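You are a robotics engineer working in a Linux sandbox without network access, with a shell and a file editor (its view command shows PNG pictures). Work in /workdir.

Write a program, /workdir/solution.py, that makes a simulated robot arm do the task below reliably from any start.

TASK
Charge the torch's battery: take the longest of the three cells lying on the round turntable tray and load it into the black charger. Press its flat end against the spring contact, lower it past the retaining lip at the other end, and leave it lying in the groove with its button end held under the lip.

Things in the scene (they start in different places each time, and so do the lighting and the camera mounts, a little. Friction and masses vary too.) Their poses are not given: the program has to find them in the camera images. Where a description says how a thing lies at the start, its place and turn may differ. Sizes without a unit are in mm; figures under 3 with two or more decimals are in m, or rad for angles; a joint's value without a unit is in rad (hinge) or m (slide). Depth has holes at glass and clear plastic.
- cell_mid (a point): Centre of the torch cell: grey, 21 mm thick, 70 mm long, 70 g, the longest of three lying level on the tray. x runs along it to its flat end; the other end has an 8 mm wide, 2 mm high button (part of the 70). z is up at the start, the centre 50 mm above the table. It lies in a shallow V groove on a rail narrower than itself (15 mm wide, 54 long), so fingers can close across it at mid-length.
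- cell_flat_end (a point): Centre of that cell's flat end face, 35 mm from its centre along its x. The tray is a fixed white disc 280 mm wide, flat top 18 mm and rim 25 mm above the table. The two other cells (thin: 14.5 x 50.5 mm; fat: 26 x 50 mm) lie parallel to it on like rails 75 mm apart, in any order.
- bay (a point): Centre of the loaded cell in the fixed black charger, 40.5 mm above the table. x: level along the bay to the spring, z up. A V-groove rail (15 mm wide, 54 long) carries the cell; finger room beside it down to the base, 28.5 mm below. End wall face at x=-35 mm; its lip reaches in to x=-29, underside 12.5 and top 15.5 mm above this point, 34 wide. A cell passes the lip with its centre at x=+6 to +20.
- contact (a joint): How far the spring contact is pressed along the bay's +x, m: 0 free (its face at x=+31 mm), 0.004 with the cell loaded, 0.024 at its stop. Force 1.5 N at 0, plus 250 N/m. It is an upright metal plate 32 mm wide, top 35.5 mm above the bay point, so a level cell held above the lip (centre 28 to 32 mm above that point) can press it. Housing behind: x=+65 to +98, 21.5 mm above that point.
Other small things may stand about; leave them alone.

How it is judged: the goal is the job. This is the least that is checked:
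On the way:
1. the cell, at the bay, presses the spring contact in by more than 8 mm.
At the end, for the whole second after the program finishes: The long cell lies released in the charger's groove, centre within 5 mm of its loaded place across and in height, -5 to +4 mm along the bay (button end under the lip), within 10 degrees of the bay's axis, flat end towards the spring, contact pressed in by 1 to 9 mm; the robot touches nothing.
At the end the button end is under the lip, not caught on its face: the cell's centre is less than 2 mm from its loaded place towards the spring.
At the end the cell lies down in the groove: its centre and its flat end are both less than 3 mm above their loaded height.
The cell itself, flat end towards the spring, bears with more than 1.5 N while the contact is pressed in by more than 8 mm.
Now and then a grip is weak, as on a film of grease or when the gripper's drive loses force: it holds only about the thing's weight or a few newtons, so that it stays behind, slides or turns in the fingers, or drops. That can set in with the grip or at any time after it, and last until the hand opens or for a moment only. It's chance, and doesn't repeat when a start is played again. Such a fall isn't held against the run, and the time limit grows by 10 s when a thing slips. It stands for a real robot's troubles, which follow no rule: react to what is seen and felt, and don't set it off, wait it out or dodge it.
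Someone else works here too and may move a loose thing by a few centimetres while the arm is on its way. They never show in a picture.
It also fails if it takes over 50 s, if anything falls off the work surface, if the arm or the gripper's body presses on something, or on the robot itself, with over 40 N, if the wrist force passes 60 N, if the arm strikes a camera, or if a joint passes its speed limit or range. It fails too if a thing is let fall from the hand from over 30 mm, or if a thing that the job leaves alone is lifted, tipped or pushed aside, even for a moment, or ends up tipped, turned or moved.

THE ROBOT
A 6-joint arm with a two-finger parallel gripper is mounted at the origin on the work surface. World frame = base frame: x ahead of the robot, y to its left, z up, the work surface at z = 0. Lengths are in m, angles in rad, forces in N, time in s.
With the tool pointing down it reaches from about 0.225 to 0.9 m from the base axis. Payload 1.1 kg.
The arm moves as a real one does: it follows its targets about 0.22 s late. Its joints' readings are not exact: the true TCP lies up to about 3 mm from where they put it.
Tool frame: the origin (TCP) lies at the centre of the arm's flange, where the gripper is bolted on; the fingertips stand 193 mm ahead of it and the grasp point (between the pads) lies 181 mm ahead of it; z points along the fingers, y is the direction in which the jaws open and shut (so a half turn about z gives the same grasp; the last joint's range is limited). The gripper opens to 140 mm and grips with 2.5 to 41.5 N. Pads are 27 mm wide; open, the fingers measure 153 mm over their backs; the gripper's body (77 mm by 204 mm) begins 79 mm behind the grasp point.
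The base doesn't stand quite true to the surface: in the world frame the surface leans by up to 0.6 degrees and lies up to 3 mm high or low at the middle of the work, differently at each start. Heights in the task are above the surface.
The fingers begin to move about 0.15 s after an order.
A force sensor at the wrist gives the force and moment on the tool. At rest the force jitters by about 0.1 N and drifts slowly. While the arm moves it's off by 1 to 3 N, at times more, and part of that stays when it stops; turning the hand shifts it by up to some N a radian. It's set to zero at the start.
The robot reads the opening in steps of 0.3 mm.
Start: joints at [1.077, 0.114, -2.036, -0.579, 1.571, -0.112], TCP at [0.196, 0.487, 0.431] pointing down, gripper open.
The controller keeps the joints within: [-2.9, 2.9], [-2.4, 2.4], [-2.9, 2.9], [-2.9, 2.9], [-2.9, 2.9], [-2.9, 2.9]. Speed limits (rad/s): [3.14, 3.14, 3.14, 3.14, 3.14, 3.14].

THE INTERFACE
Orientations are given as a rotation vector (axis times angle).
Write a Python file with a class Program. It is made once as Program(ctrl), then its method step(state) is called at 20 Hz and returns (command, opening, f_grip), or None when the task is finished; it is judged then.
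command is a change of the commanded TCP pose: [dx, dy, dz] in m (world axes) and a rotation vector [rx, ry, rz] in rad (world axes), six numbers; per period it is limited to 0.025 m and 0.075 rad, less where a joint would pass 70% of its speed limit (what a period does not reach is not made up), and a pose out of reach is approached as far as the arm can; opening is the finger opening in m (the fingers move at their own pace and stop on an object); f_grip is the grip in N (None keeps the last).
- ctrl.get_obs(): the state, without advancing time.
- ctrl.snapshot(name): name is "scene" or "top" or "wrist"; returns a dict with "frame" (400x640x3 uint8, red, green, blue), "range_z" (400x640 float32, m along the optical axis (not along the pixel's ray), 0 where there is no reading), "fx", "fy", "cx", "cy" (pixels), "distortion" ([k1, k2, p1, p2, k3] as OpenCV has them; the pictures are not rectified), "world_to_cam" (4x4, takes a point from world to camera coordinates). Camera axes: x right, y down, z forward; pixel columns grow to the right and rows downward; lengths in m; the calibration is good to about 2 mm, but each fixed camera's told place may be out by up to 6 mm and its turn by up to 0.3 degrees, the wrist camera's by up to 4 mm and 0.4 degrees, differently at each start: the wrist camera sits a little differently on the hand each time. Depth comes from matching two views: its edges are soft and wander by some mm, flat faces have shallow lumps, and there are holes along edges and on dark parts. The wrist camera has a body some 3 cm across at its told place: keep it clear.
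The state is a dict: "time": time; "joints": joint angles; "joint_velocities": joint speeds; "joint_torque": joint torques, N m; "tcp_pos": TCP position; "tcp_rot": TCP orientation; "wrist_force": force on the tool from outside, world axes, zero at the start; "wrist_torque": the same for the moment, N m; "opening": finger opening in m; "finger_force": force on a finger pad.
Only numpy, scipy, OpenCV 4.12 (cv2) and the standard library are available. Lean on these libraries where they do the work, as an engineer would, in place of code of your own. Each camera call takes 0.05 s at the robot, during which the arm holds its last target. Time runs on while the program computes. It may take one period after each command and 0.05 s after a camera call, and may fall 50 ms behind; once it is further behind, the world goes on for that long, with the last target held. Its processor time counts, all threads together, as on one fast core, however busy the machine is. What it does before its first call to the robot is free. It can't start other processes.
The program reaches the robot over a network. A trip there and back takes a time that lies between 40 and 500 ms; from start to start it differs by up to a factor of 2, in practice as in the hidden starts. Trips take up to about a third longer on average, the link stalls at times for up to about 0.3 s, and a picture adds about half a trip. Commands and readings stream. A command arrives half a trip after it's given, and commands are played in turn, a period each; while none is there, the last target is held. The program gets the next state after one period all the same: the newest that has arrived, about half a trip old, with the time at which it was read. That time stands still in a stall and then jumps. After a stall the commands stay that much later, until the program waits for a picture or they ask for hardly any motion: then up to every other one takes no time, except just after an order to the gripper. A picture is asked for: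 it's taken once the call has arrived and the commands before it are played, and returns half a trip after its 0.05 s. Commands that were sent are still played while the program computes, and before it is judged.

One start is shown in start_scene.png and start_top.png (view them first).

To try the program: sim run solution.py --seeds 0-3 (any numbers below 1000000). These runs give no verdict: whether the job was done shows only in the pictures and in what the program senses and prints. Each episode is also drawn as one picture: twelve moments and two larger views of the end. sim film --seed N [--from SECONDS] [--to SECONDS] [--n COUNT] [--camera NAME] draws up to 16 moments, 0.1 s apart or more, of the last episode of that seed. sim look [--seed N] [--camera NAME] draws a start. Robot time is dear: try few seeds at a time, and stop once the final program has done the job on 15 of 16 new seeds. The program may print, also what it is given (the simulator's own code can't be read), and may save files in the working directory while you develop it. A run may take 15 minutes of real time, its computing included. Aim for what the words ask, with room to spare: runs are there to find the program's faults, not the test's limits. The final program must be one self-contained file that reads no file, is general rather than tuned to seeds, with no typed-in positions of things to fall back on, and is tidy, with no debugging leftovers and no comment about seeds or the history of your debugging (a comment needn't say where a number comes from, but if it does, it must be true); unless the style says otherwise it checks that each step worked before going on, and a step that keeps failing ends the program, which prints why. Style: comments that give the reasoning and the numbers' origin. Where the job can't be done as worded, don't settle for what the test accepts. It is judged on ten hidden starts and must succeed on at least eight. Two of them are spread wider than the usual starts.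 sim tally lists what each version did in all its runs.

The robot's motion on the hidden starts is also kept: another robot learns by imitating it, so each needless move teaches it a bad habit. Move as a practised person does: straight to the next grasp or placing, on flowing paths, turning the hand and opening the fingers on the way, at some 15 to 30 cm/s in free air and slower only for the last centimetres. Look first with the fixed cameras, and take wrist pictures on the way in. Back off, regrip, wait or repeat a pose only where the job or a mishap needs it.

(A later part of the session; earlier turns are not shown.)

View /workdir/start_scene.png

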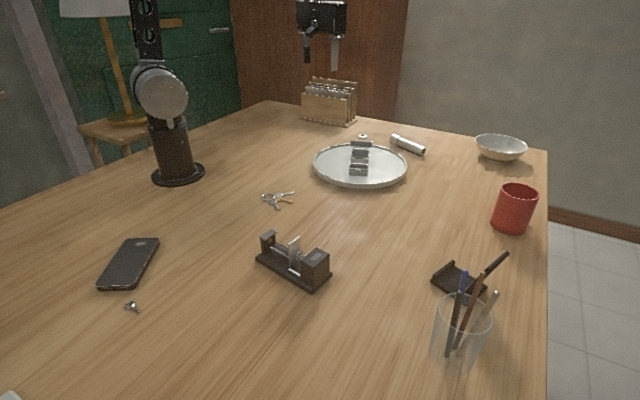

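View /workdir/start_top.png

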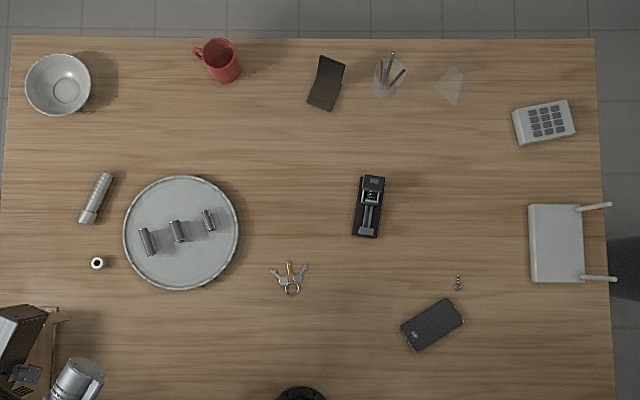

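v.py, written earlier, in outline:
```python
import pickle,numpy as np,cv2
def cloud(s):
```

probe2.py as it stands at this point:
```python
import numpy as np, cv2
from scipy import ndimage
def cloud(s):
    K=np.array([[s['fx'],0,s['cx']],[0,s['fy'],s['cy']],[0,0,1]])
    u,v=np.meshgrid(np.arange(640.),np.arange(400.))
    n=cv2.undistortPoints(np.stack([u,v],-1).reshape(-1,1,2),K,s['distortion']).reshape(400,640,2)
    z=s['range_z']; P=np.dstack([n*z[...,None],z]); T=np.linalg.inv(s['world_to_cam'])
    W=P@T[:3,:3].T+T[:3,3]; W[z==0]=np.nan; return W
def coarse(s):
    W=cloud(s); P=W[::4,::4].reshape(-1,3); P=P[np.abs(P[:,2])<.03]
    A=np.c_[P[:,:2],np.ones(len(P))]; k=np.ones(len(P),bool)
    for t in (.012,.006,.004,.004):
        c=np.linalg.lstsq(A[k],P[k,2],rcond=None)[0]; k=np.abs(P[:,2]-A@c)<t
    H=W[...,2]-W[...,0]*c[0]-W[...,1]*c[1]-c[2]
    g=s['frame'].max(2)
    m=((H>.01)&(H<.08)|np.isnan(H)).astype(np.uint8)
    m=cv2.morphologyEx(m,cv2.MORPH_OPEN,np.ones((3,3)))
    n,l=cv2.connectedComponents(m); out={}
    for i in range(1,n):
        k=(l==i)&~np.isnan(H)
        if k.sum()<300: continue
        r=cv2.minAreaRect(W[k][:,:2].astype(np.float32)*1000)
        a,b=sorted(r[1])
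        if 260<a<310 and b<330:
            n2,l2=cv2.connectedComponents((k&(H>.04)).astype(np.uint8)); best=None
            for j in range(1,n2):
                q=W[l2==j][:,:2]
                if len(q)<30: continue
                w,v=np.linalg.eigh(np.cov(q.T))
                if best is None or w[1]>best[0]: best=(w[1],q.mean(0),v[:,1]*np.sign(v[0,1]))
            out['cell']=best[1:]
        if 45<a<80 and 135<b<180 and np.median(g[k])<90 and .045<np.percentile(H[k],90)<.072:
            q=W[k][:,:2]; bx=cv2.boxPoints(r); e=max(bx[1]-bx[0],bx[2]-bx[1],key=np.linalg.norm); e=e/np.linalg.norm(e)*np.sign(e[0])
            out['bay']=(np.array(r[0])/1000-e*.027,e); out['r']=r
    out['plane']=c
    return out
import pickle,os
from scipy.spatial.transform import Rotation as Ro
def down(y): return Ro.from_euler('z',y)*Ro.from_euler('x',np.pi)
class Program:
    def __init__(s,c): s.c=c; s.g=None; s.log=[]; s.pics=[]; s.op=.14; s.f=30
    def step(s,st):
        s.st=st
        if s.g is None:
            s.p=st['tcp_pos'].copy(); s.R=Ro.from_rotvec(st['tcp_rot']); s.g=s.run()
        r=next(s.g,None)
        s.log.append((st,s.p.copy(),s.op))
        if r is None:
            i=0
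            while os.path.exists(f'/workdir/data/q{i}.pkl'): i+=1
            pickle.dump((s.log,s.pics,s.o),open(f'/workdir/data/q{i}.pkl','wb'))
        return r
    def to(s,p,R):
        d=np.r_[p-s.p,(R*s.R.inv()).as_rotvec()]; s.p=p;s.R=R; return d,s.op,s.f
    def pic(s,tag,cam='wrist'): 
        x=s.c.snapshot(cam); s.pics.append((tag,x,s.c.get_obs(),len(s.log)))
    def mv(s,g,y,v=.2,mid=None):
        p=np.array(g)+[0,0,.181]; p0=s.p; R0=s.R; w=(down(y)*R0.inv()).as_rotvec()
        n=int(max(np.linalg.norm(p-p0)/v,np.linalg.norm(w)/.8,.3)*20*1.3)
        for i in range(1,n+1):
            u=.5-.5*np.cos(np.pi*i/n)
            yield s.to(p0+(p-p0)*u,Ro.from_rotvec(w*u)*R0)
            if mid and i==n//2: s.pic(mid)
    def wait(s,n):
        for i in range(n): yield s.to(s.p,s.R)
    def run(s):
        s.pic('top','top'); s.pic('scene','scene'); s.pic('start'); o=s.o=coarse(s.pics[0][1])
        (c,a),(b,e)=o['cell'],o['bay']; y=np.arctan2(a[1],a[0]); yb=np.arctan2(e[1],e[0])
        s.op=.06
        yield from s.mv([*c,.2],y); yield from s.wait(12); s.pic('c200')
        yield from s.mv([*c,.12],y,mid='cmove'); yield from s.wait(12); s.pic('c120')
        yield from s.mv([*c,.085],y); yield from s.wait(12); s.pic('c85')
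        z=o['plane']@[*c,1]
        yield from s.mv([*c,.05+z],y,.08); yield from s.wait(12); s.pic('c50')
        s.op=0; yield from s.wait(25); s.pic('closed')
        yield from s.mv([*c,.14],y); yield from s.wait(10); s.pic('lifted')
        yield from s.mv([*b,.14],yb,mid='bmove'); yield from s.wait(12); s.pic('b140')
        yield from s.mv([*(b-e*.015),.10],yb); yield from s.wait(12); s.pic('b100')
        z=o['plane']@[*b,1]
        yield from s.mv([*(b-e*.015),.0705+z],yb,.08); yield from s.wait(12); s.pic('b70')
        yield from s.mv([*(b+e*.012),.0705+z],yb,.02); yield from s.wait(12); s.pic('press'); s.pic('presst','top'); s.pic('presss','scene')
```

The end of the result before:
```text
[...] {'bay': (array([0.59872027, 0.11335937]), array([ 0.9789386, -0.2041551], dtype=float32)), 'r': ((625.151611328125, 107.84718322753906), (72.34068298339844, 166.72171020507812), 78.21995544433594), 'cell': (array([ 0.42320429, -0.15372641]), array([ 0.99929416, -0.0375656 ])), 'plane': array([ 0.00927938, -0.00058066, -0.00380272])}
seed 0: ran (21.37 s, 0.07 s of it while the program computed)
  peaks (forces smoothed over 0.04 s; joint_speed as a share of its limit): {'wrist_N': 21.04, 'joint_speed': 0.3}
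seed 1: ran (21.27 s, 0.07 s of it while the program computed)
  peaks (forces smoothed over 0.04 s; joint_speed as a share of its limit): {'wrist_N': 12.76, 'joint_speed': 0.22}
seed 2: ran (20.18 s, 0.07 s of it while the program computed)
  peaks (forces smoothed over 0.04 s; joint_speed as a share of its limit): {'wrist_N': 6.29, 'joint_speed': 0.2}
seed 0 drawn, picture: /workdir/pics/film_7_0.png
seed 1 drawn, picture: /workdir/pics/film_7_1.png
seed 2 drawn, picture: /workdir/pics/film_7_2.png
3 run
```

```bash
cd /workdir; cat > v3.py <<'E'
from v import *
import sys
for i in range(3):
    log,pics,o=pickle.load(open(f'data/q{i}.pkl','rb'))
    ims=[]
    for t,s,st,n in pics[3:]:
        im=s['frame'][...,::-1].copy(); cv2.putText(im,t,(5,20),0,.7,(0,255,255),2); ims.append(im)
    cv2.imwrite(f'q{i}.png',np.vstack([np.hstack(ims[j:j+3]) for j in range(0,12,3)]))
    ims=[hm(s,0,.1) for t,s,st,n in pics[3:]]
    cv2.imwrite(f'qd{i}.png',np.vstack([np.hstack(ims[j:j+3]) for j in range(0,12,3)]))
E
python3 v3.py
```

View /workdir/q0.png

View /workdir/qd0.png

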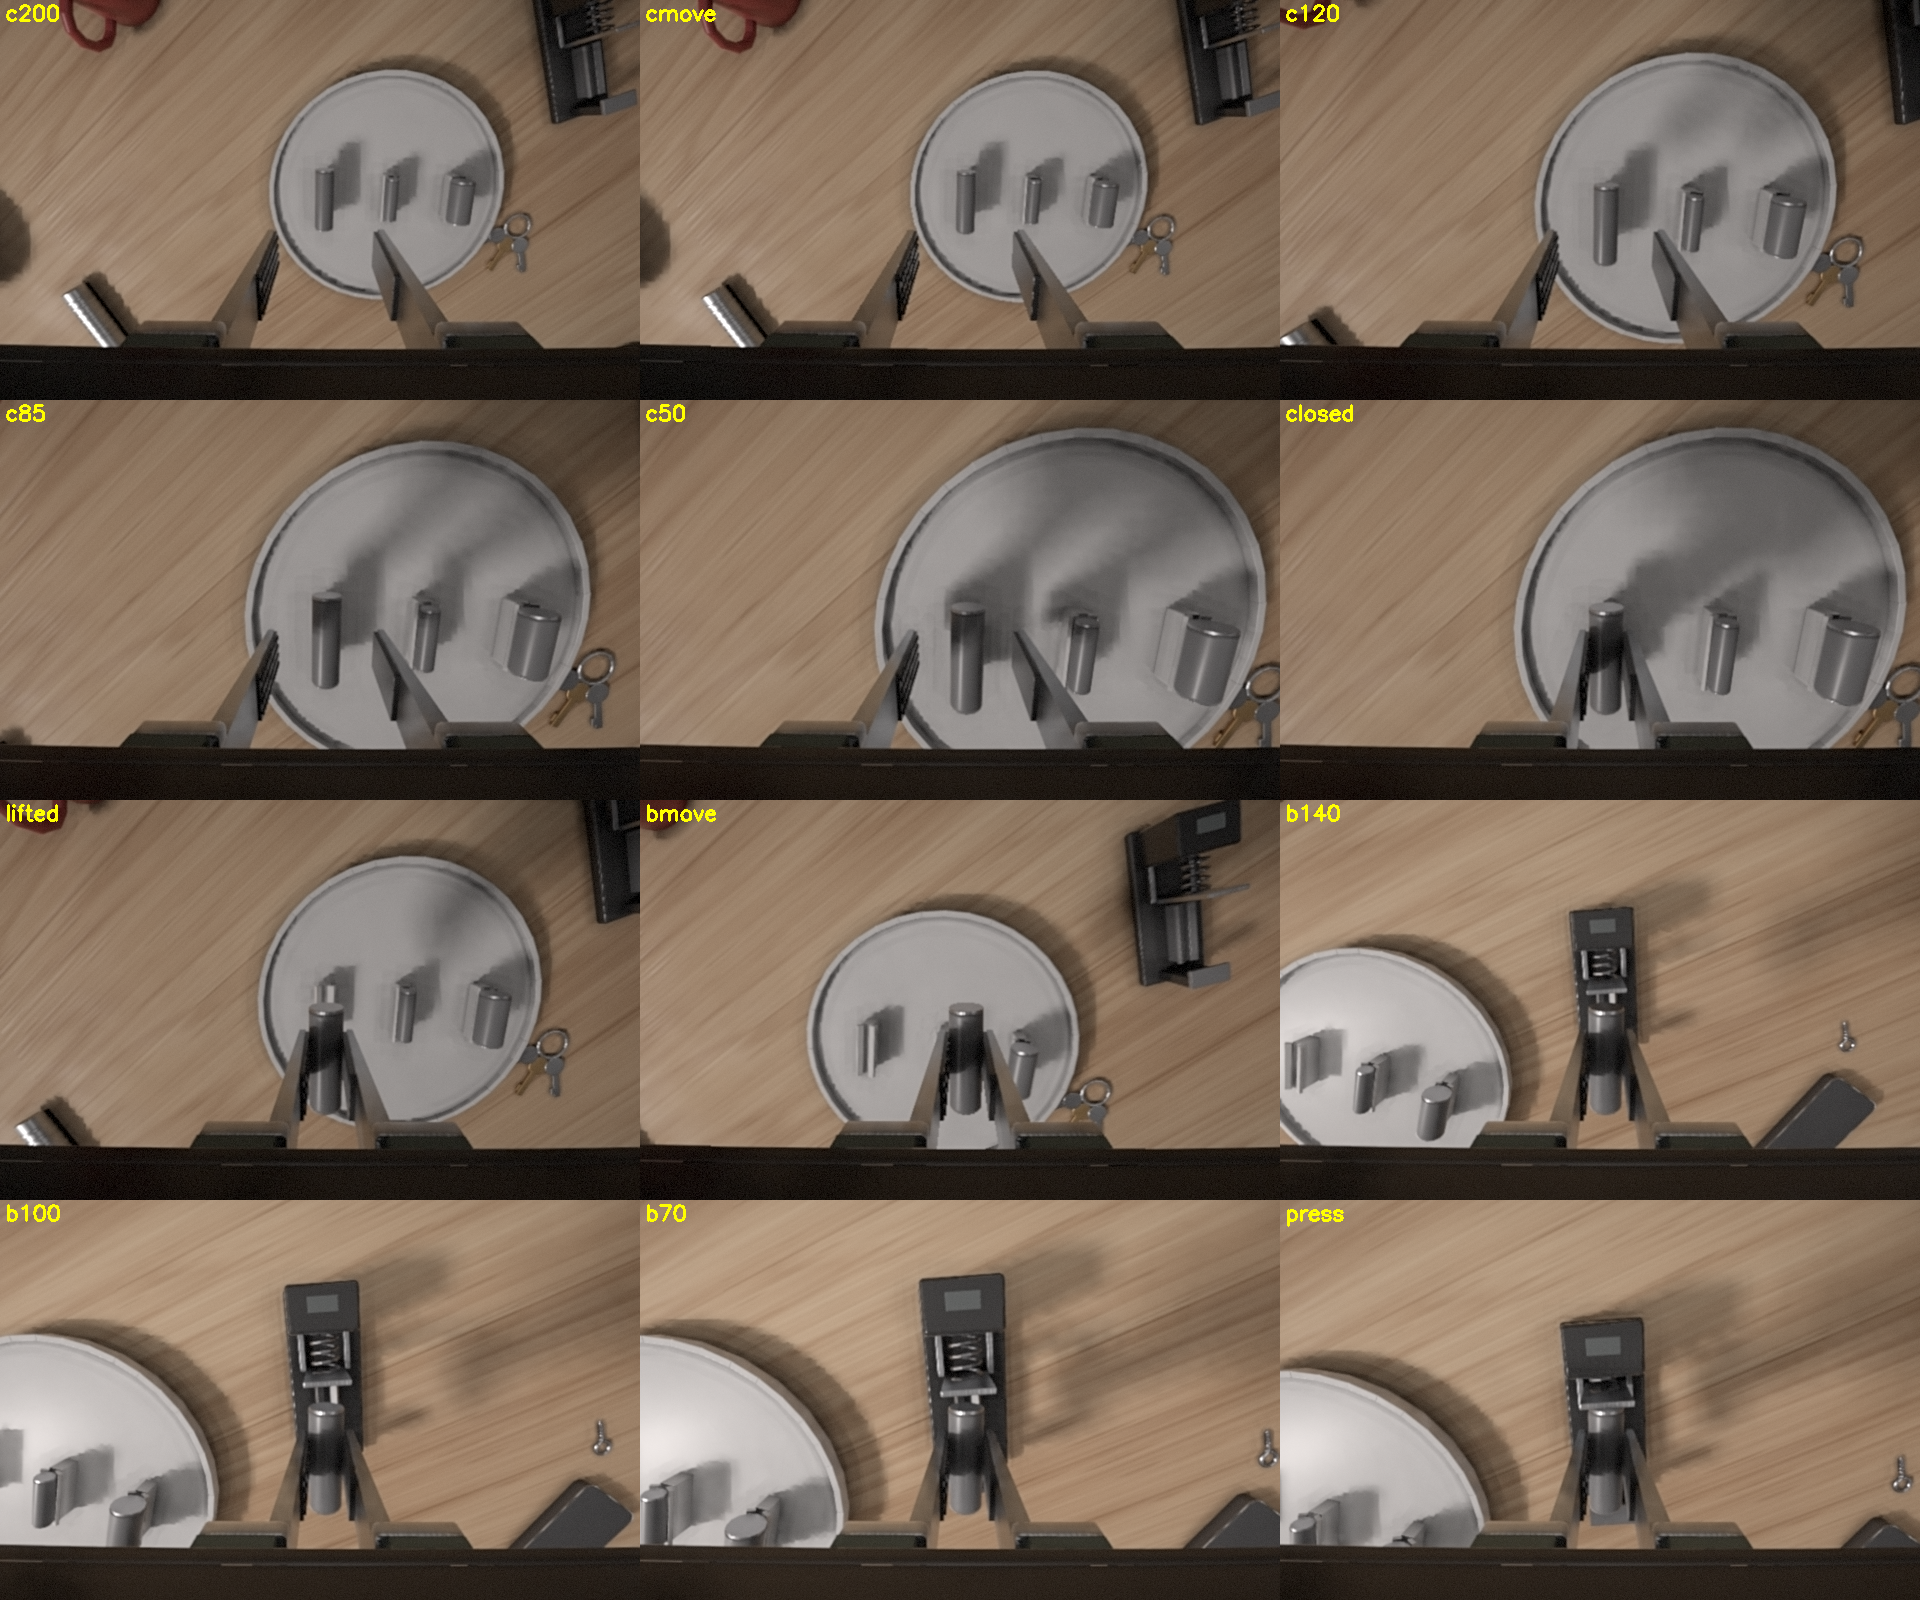

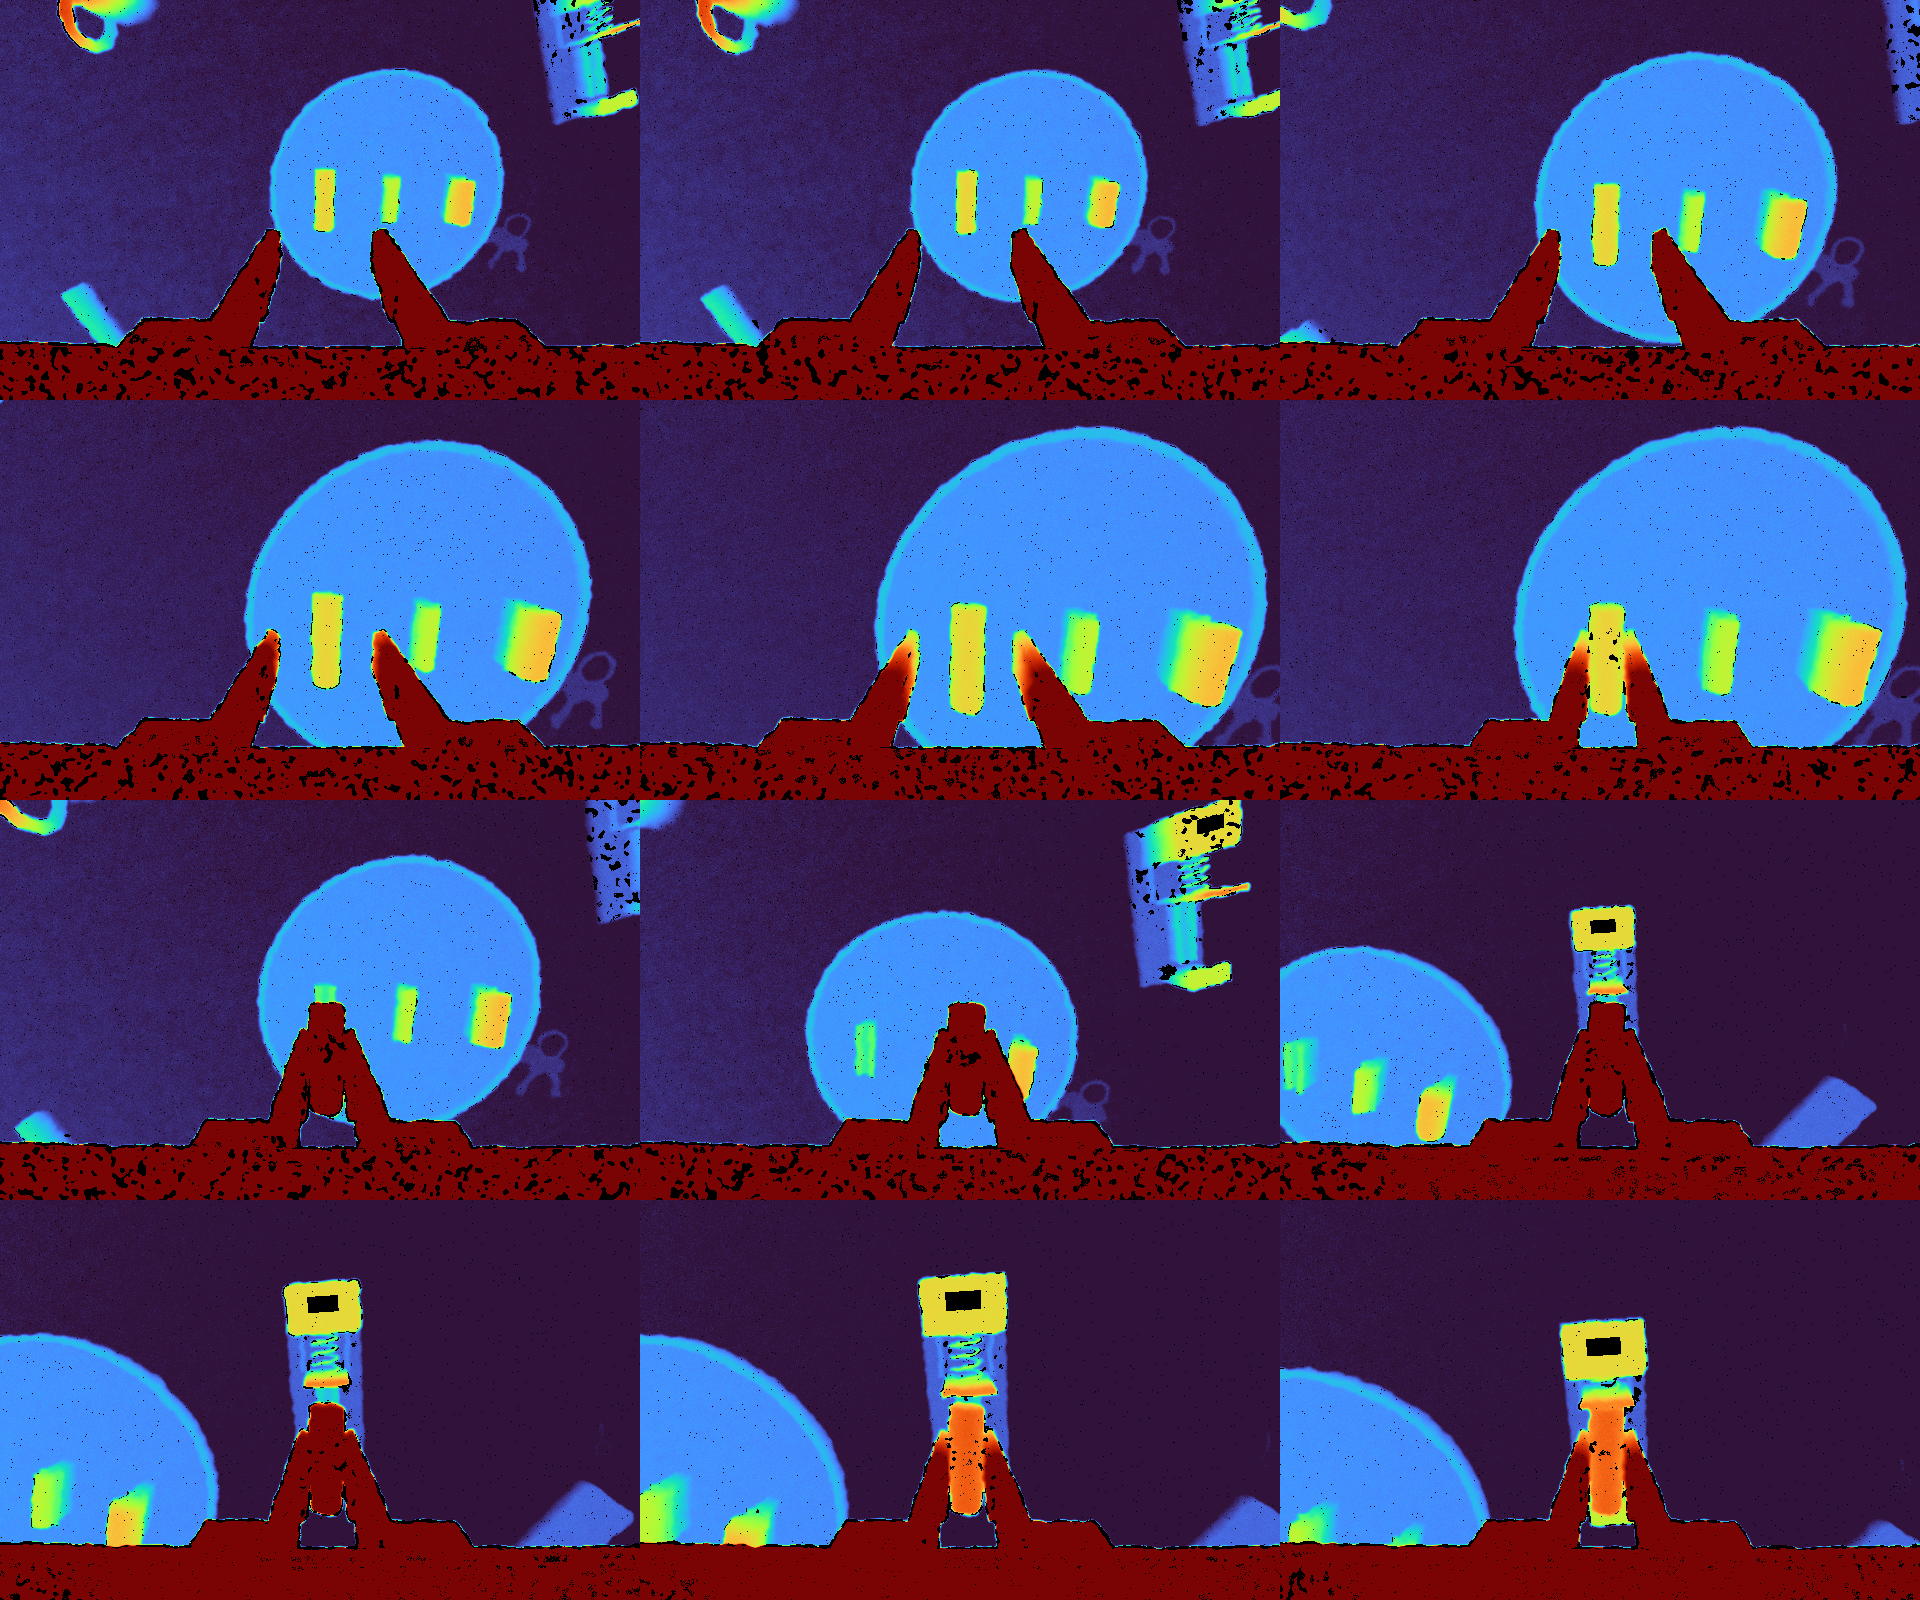

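```bash
cd /workdir; cat > v4.py <<'E'
from v import *
from scipy.spatial.transform import Rotation as R
rows=[]
for i in range(3):
    log,pics,o=pickle.load(open(f'data/q{i}.pkl','rb'))
    P={t:s for t,s,st,n in pics}
    rows.append(np.hstack([cv2.resize(P[t]['frame'][165:325,288:364,::-1],None,fx=4,fy=4,interpolation=cv2.INTER_CUBIC) for t in ('c200','c120','c85','c50','lifted','press')]))
cv2.imwrite('a.png',np.vstack(rows))
np.set_printoptions(precision=2,suppress=True,linewidth=200)
log,pics,o=pickle.load(open(f'data/q0.pkl','rb'))
tags={n:t for t,s,st,n in pics}
for k,(st,p,op) in enumerate(log):
    if k%3==0 or k in tags: print(k,'%.2f'%st['time'],p*1e3,(st['tcp_pos']-p)*1e3,st['wrist_force'],st['wrist_torque'],'%.1f %.1f'%(st['opening']*1e3,st['finger_force']),op,tags.get(k,''))
E
python3 v4.py
```

View /workdir/a.png

```text
0 0.00 [195.81 486.96 431.07] [-0.23  0.21  0.03] [0. 0. 0.] [-0.  0.  0.] 139.7 0.0 0.06 start
3 0.68 [199.19 483.82 430.59] [-3.6   3.34  0.54] [-0.05  0.06 -0.08] [-0.02 -0.01  0.01] 139.7 0.0 0.06 
6 0.82 [206.55 477.   429.55] [-10.8   10.03   1.74] [0.08 0.15 0.11] [0.02 0.03 0.01] 130.8 0.0 0.06 
9 0.97 [217.73 466.65 427.96] [-18.98  17.99   3.61] [-0.25  0.31  0.97] [ 0.01  0.01 -0.01] 100.0 0.0 0.06 
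12 1.12 [232.47 453.01 425.86] [-27.06  25.27   4.28] [-0.29  0.    0.26] [ 0.    0.01 -0.02] 67.8 0.0 0.06 
15 1.27 [250.42 436.39 423.31] [-34.53  32.22   5.21] [-0.72 -0.78  0.71] [ 0.02  0.02 -0.01] 60.4 0.0 0.06 
18 1.43 [271.17 417.17 420.37] [-41.28  38.56   6.15] [-0.11 -0.82 -1.16] [0.03 0.02 0.01] 59.9 0.0 0.06 
21 1.57 [294.25 395.81 417.09] [-47.13  44.09   6.98] [-0.58  0.81  0.24] [0.01 0.01 0.  ] 59.9 0.0 0.06 
24 1.73 [319.12 372.79 413.55] [-51.97  48.67   7.7 ] [-0.01 -0.82 -0.78] [0. 0. 0.] 59.9 0.0 0.06 
27 1.88 [345.2  348.64 409.85] [-55.62  52.13   8.26] [-0.34 -0.61  0.88] [-0.   -0.01 -0.01] 59.9 0.0 0.06 
30 2.02 [371.9  323.91 406.05] [-58.03  54.35   8.75] [-0.94  1.02 -0.36] [ 0.01 -0.02  0.01] 59.9 0.0 0.06 
33 2.17 [398.6  299.19 402.26] [-59.27  55.22   9.72] [-0.14  1.09 -0.12] [ 0.    0.01 -0.01] 59.9 0.0 0.06 
36 2.33 [424.69 275.04 398.55] [-59.05  54.86   9.55] [ 0.04  0.24 -0.57] [-0.01 -0.02 -0.02] 59.9 0.0 0.06 
39 2.48 [449.55 252.02 395.02] [-57.88  53.01   8.33] [-1.18 -0.6  -0.18] [-0.01 -0.02 -0.01] 59.9 0.0 0.06 
42 2.62 [472.63 230.65 391.74] [-56.32  51.54   8.17] [-0.47  0.33  0.22] [-0.   -0.01 -0.02] 59.9 0.0 0.06 
45 2.77 [493.38 211.44 388.79] [-50.67  46.21   7.35] [-0.29  1.13 -1.18] [-0.03 -0.01 -0.01] 59.9 0.0 0.06 
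48 2.92 [511.33 194.82 386.24] [-45.27  41.08   6.55] [-0.85  0.87 -0.31] [-0.03 -0.03  0.  ] 59.9 0.0 0.06 
51 3.08 [526.07 181.18 384.15] [-38.83  34.96   5.6 ] [-0.49 -0.28 -0.19] [-0.01 -0.   -0.01] 59.9 0.0 0.06 
54 3.23 [537.25 170.83 382.56] [-31.5   28.01   4.52] [-0.07 -1.16 -0.21] [-0.02 -0.02 -0.  ] 59.9 0.0 0.06 
57 3.38 [544.61 164.01 381.51] [-23.45  20.39   3.33] [-0.78 -0.59  0.88] [-0.04 -0.02  0.  ] 59.9 0.0 0.06 
60 3.52 [548.   160.87 381.03] [-14.54  12.61   2.31] [ 0.11 -0.1   0.35] [-0.04 -0.03  0.  ] 59.9 0.0 0.06 
63 3.67 [548.22 160.66 381.  ] [-6.22  5.51  1.22] [-0.73 -1.11  0.37] [-0.01 -0.02 -0.  ] 59.9 0.0 0.06 
66 3.83 [548.22 160.66 381.  ] [-1.85  1.67  0.44] [-0.46 -0.12  0.32] [-0.04 -0.02  0.02] 59.9 0.0 0.06 
69 3.98 [548.22 160.66 381.  ] [-0.55  0.54  0.3 ] [-0.47 -0.02  0.21] [-0.02 -0.02 -0.01] 59.9 0.0 0.06 
72 4.12 [548.22 160.66 381.  ] [-0.22  0.31  0.28] [-0.54 -0.33  0.18] [-0.04  0.   -0.  ] 59.9 0.0 0.06 
74 4.22 [548.22 160.66 379.04] [-0.13  0.23  2.21] [-0.31 -0.07  0.13] [-0.03  0.01 -0.  ] 59.9 0.0 0.06 c200
75 4.45 [548.22 160.66 373.36] [-0.02  0.09  7.82] [-0.36 -0.13  0.29] [-0.03  0.   -0.01] 59.9 0.0 0.06 
78 4.60 [548.22 160.66 341.  ] [ 0.04  0.06 40.03] [-0.35 -0.16  0.5 ] [-0.02 -0.01  0.01] 59.9 0.0 0.06 
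79 4.65 [548.22 160.66 328.64] [ 0.26  0.1  51.85] [-0.31 -0.43  0.7 ] [-0.03  0.01 -0.  ] 59.9 0.0 0.06 cmove
81 4.92 [548.22 160.66 308.64] [ 0.48  0.14 41.02] [-0.64 -0.72 -1.39] [-0.02 -0.02 -0.01] 59.9 0.0 0.06 
84 5.07 [548.22 160.66 301.  ] [ 0.66  0.17 38.19] [-0.58 -0.31  0.62] [-0.03 -0.02 -0.01] 59.9 0.0 0.06 
87 5.22 [548.22 160.66 301.  ] [ 0.63  0.15 16.09] [-0.38 -0.43 -1.54] [-0.03 -0.01 -0.01] 59.9 0.0 0.06 
90 5.37 [548.22 160.66 301.  ] [0.23 0.09 3.24] [-0.75  0.13 -0.69] [-0.02 -0.03 -0.01] 59.9 0.0 0.06 
93 5.52 [548.22 160.66 301.  ] [0.26 0.1  1.69] [-0.75 -0.16  0.41] [-0.02 -0.02 -0.01] 59.9 0.0 0.06 
96 5.67 [548.22 160.66 299.27] [0.14 0.08 2.9 ] [-0.5  -0.35  0.01] [-0.02 -0.01 -0.  ] 59.9 0.0 0.06 c120
99 5.97 [548.22 160.66 279.61] [ 0.03  0.05 21.75] [-0.57 -0.18  0.31] [-0.03 -0.01 -0.  ] 59.9 0.0 0.06 
102 6.12 [548.22 160.66 266.  ] [ 0.19  0.08 32.82] [-0.33 -0.18  0.98] [-0.02  0.01  0.  ] 59.9 0.0 0.06 
105 6.28 [548.22 160.66 266.  ] [ 0.21  0.08 17.59] [-0.39 -1.38 -0.03] [-0.01 -0.01  0.  ] 59.9 0.0 0.06 
108 6.42 [548.22 160.66 266.  ] [-0.15 -0.13  3.  ] [-0.43 -0.38 -0.7 ] [-0.02 -0.01 -0.01] 59.9 0.0 0.06 
111 6.57 [548.22 160.66 266.  ] [ 0.08 -0.09  0.78] [-0.48 -0.15 -0.13] [-0.03 -0.02 -0.  ] 59.9 0.0 0.06 
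114 6.72 [548.22 160.66 266.  ] [ 0.19 -0.06  0.91] [-0.61 -0.05  0.06] [-0.02 -0.02  0.  ] 59.9 0.0 0.06 
115 6.78 [548.22 160.66 265.14] [ 0.14 -0.08  1.66] [-0.55 -0.05 -0.06] [-0.01 -0.01  0.  ] 59.9 0.0 0.06 c85
117 7.04 [548.22 160.66 258.84] [ 0.06 -0.09  7.48] [-0.5  -0.42  0.  ] [-0.01 -0.01  0.01] 59.9 0.0 0.06 
120 7.19 [548.22 160.66 244.52] [ 0.1  -0.08 21.38] [-0.26 -0.26  0.39] [-0.01 -0.01 -0.02] 59.9 0.0 0.06 
123 7.33 [548.22 160.66 237.36] [ 0.21 -0.06 23.29] [-0.72  0.09  0.15] [-0.03 -0.01 -0.  ] 59.9 0.0 0.06 
126 7.49 [548.22 160.66 237.36] [ 0.06 -0.09 10.14] [-0.16 -0.15  0.04] [-0.02  0.   -0.  ] 59.9 0.0 0.06 
129 7.64 [548.22 160.66 237.36] [-0.1  -0.12  1.81] [-0.22 -0.33 -0.12] [-0.01 -0.01  0.  ] 59.9 0.0 0.06 
132 7.79 [548.22 160.66 237.36] [ 0.07 -0.08  0.68] [-0.56 -0.06  0.05] [-0.03 -0.01 -0.01] 59.9 0.0 0.06 
135 7.94 [548.22 160.66 237.36] [ 0.13 -0.07  0.66] [-0.35 -0.33 -0.08] [-0.01  0.    0.  ] 59.9 0.0 0.06 
136 7.99 [548.22 160.66 237.36] [ 0.13 -0.08  0.61] [-0.61 -0.18 -0.05] [-0.01  0.01  0.01] 59.9 0.0 0 c50
138 8.26 [548.22 160.66 237.36] [ 0.06 -0.1   0.26] [-0.44 -0.15 -0.12] [-0.01  0.01 -0.01] 59.9 0.0 0 
141 8.41 [548.22 160.66 237.36] [ 0.03 -0.09  0.17] [-0.27 -0.24  0.23] [-0.01 -0.    0.01] 58.4 0.0 0 
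144 8.56 [548.22 160.66 237.36] [ 0.03 -0.09  0.15] [-0.38 -0.26  0.03] [-0.01 -0.02 -0.  ] 31.1 0.0 0 
147 8.71 [548.22 160.66 237.36] [ 0.02 -0.13  0.15] [-1.13 -1.39  1.45] [-0.25  0.14 -0.  ] 20.4 30.0 0 
150 8.86 [548.22 160.66 237.36] [ 0.02 -0.13  0.16] [-1.16 -1.33  1.63] [-0.25  0.14  0.01] 20.4 30.0 0 
153 9.01 [548.22 160.66 237.36] [ 0.02 -0.14  0.15] [-1.28 -1.37  1.65] [-0.27  0.14 -0.  ] 20.4 30.0 0 
156 9.16 [548.22 160.66 237.36] [ 0.02 -0.14  0.14] [-1.01 -1.79  1.48] [-0.33  0.14 -0.02] 20.4 30.0 0 
159 9.31 [548.22 160.66 237.36] [ 0.02 -0.14  0.16] [-1.01 -1.85  1.68] [-0.38  0.14 -0.01] 20.4 30.0 0 
161 9.41 [548.22 160.66 239.41] [ 0.02 -0.14 -1.89] [-1.34 -2.03  1.84] [-0.39  0.15  0.  ] 20.4 30.0 0 closed
162 9.62 [548.22 160.66 245.35] [ 0.03 -0.15 -7.83] [-1.42 -2.35  2.18] [-0.43  0.15 -0.01] 20.4 30.0 0 
165 9.78 [548.22 160.66 279.18] [  0.02  -0.14 -41.66] [-1.05 -2.24  1.75] [-0.43  0.14 -0.02] 20.4 30.0 0 
168 9.93 [548.22 160.66 313.01] [ -0.87  -0.04 -69.65] [-1.21 -0.99 -2.01] [-0.02 -0.01  0.  ] 20.4 30.0 0 
171 10.07 [548.22 160.66 321.  ] [ -0.46   0.11 -50.27] [-0.47 -0.82 -0.47] [ 0.   -0.01 -0.01] 20.4 30.0 0 
174 10.22 [548.22 160.66 321.  ] [ -0.01   0.25 -18.16] [-0.52 -0.75  0.29] [-0.03 -0.02  0.  ] 20.4 30.0 0 
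177 10.38 [548.22 160.66 321.  ] [-0.25  0.22 -3.82] [-0.84 -0.32 -0.04] [-0.01 -0.01  0.01] 20.4 30.0 0 
180 10.53 [548.22 160.66 321.  ] [-0.33  0.19 -2.05] [-0.47 -0.1  -1.07] [-0.03 -0.03 -0.  ] 20.4 30.0 0 
181 10.57 [548.12 160.21 321.  ] [-0.17  0.64 -1.82] [-0.28 -0.18 -0.92] [-0.01 -0.03 -0.01] 20.4 30.0 0 lifted
183 10.84 [547.25 156.59 321.  ] [ 0.9   4.28 -0.44] [-0.46 -0.37 -0.78] [-0.    0.   -0.02] 20.4 30.0 0 
186 10.99 [544.4  144.59 321.  ] [ 3.73 16.28 -0.01] [-0.06 -0.3  -0.83] [-0.02 -0.02 -0.01] 20.4 30.0 0 
189 11.14 [539.81 125.29 321.  ] [ 7.81 32.25  0.52] [-0.46  0.41 -0.94] [ 0.   -0.02 -0.01] 20.4 30.0 0 
192 11.29 [533.73  99.71 321.  ] [11.22 46.95  0.29] [-0.78  0.61 -0.34] [ 0.01 -0.01 -0.02] 20.4 30.0 0 
195 11.44 [526.47  69.19 321.  ] [14.35 59.51  0.23] [ 0.01  0.05 -0.42] [ 0.01 -0.02 -0.  ] 20.4 30.0 0 
198 11.59 [518.42  35.33 321.  ] [16.88 69.38  0.32] [ 0.29  0.36 -1.14] [-0.01 -0.01  0.  ] 20.4 30.0 0 
201 11.74 [510.    -0.07 321.  ] [18.51 75.65  0.36] [-0.21  0.86  0.1 ] [-0.01 -0.01 -0.01] 20.4 30.0 0 bmove
204 12.06 [501.66 -35.16 321.  ] [12.99 53.25  0.5 ] [-0.51 -0.36 -0.9 ] [-0.05 -0.   -0.  ] 20.4 30.0 0 
207 12.21 [493.83 -68.09 321.  ] [16.97 69.86  0.28] [ 0.75 -0.2  -0.54] [ 0.05 -0.03 -0.  ] 20.4 30.0 0 
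210 12.36 [486.93 -97.13 321.  ] [17.03 69.51  0.25] [-0.49  0.65 -0.47] [-0.   -0.03 -0.  ] 20.4 30.0 0 
213 12.51 [ 481.31 -120.75  321.  ] [15.12 61.05  0.33] [ 0.27 -1.56 -0.48] [-0.04 -0.02 -0.  ] 20.4 30.0 0 
216 12.66 [ 477.28 -137.72  321.  ] [12.07 48.49  0.33] [ 0.04 -0.82 -0.05] [-0.04  0.01  0.  ] 20.4 30.0 0 
219 12.81 [ 475.04 -147.13  321.  ] [ 8.29 33.21  0.31] [-0.46  0.24  0.31] [-0.04 -0.01 -0.01] 20.4 30.0 0 
222 12.96 [ 474.61 -148.94  321.  ] [ 4.   16.67  0.31] [ 0.17 -0.84 -0.52] [-0.06 -0.01 -0.01] 20.4 30.0 0 
225 13.11 [ 474.61 -148.94  321.  ] [0.86 5.75 0.31] [ 0.11 -0.48 -0.54] [-0.05 -0.01  0.01] 20.4 30.0 0 
228 13.26 [ 474.61 -148.94  321.  ] [-0.    1.65  0.34] [-0.39  0.3  -0.41] [-0.03  0.01 -0.01] 20.4 30.0 0 
231 13.41 [ 474.61 -148.94  321.  ] [0.01 0.66 0.26] [-0.34 -0.19 -0.76] [-0.01 -0.01 -0.01] 20.4 30.0 0 
234 13.56 [ 473.92 -148.65  319.02] [0.73 0.07 2.19] [-0.45 -0.25 -0.54] [-0.   -0.01 -0.02] 20.4 30.0 0 b140
237 13.88 [ 466.18 -145.32  296.55] [ 8.46 -3.54 24.66] [-0.4  -0.14 -0.63] [-0.01 -0.03  0.02] 20.4 30.0 0 
240 14.03 [ 460.83 -143.01  281.  ] [13.34 -5.68 37.91] [-0.22 -0.56  0.26] [-0.04 -0.05 -0.01] 20.4 30.0 0 
243 14.18 [ 460.83 -143.01  281.  ] [ 7.64 -3.25 20.73] [ 0.15 -0.27 -0.17] [-0.02 -0.02  0.01] 20.4 30.0 0 
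246 14.32 [ 460.83 -143.01  281.  ] [ 2.25 -0.96  4.64] [-0.13  0.34 -1.63] [-0.01  0.01  0.01] 20.4 30.0 0 
249 14.47 [ 460.83 -143.01  281.  ] [ 0.84 -0.34  1.44] [-0.33 -0.3  -0.56] [-0.02 -0.01  0.  ] 20.4 30.0 0 
252 14.62 [ 460.83 -143.01  281.  ] [ 0.4  -0.14  1.05] [-0.39 -0.15 -0.35] [-0.03 -0.   -0.  ] 20.4 30.0 0 
253 14.68 [ 460.83 -143.01  280.02] [ 0.31 -0.1   1.91] [-0.24 -0.   -0.62] [-0.02 -0.03  0.01] 20.4 30.0 0 b100
255 14.94 [ 460.83 -143.01  273.05] [ 0.08 -0.01  8.32] [-0.33 -0.26 -0.58] [-0.01 -0.01 -0.  ] 20.4 30.0 0 
258 15.09 [ 460.83 -143.01  259.01] [ 0.09 -0.01 21.86] [-0.91  0.11 -0.18] [-0.01  0.   -0.01] 20.4 30.0 0 
261 15.24 [ 460.83 -143.01  255.24] [ 0.19 -0.04 19.26] [-0.9   0.01 -0.15] [-0.03 -0.   -0.01] 20.4 30.0 0 
264 15.39 [ 460.83 -143.01  255.24] [0.01 0.03 6.87] [-0.72 -0.41 -0.49] [-0.02  0.   -0.  ] 20.4 30.0 0 
267 15.54 [ 460.83 -143.01  255.24] [-0.05  0.06  1.  ] [-0.66 -0.12 -0.78] [-0.02 -0.03 -0.  ] 20.4 30.0 0 
270 15.69 [ 460.83 -143.01  255.24] [0.08 0.   0.65] [-0.42  0.02 -0.33] [-0.02 -0.02 -0.01] 20.4 30.0 0 
273 15.84 [ 460.88 -143.04  255.24] [0.01 0.03 0.57] [-0.52 -0.19 -0.33] [-0.02 -0.02 -0.02] 20.4 30.0 0 b70
276 16.16 [ 461.62 -143.35  255.24] [-0.76  0.36  0.24] [-0.62  0.03 -0.33] [-0.03 -0.03 -0.  ] 20.4 30.0 0 
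279 16.31 [ 463.2  -144.03  255.24] [-2.34  1.04  0.13] [-0.5  -0.06 -0.13] [-0.01  0.   -0.01] 20.4 30.0 0 
282 16.46 [ 465.5  -145.02  255.24] [-4.51  1.97 -0.2 ] [-0.76  0.02 -0.71] [-0.03 -0.   -0.01] 20.4 30.0 0 
285 16.61 [ 468.35 -146.25  255.24] [-5.71  2.46  0.  ] [-0.56  0.11 -0.64] [-0.01 -0.01 -0.01] 20.4 30.0 0 
288 16.76 [ 471.56 -147.63  255.24] [-6.61  2.81  0.11] [-0.89 -0.52 -0.48] [-0.01 -0.03 -0.01] 20.4 30.0 0 
291 16.91 [ 474.89 -149.06  255.24] [-7.24  3.02  0.05] [-1.85  0.14  0.54] [ 0.12  0.29 -0.  ] 20.4 30.0 0 
294 17.06 [ 478.1  -150.44  255.24] [-7.75  3.19 -0.44] [-2.21  1.12 -0.37] [0.24 0.39 0.02] 20.4 30.0 0 
297 17.21 [ 480.96 -151.67  255.24] [-7.35  2.96 -0.47] [-3.64  1.72 -0.81] [0.31 0.55 0.03] 20.4 30.0 0 
300 17.36 [ 483.26 -152.66  255.24] [-6.46  2.53 -0.47] [-4.14  2.57 -0.42] [0.44 0.68 0.05] 20.4 30.0 0 
303 17.51 [ 484.84 -153.34  255.24] [-5.14  1.9  -0.44] [-4.55  2.17 -1.05] [0.49 0.85 0.06] 20.4 30.0 0 
306 17.66 [ 485.58 -153.66  255.24] [-3.45  1.31 -0.46] [-5.43  2.32 -0.64] [0.55 0.97 0.06] 20.4 30.0 0 
309 17.81 [ 485.63 -153.68  255.24] [-1.8   0.67 -0.5 ] [-5.56  2.96 -0.08] [0.6  1.02 0.07] 20.4 30.0 0 
312 17.95 [ 485.63 -153.68  255.24] [-0.91  0.33 -0.5 ] [-5.98  2.88  0.  ] [0.63 1.06 0.08] 20.4 30.0 0 
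315 18.11 [ 485.63 -153.68  255.24] [-0.61  0.22 -0.52] [-5.9   3.09  0.06] [0.63 1.08 0.07] 20.4 30.0 0 
318 18.26 [ 485.63 -153.68  255.24] [-0.55  0.19 -0.52] [-5.7   3.06  0.32] [0.64 1.07 0.06] 20.4 30.0 0 
320 18.36 [ 485.63 -153.68  255.24] [-0.54  0.19 -0.53] [-5.94  2.94  0.31] [0.64 1.09 0.09] 20.4 30.0 0 presss
```

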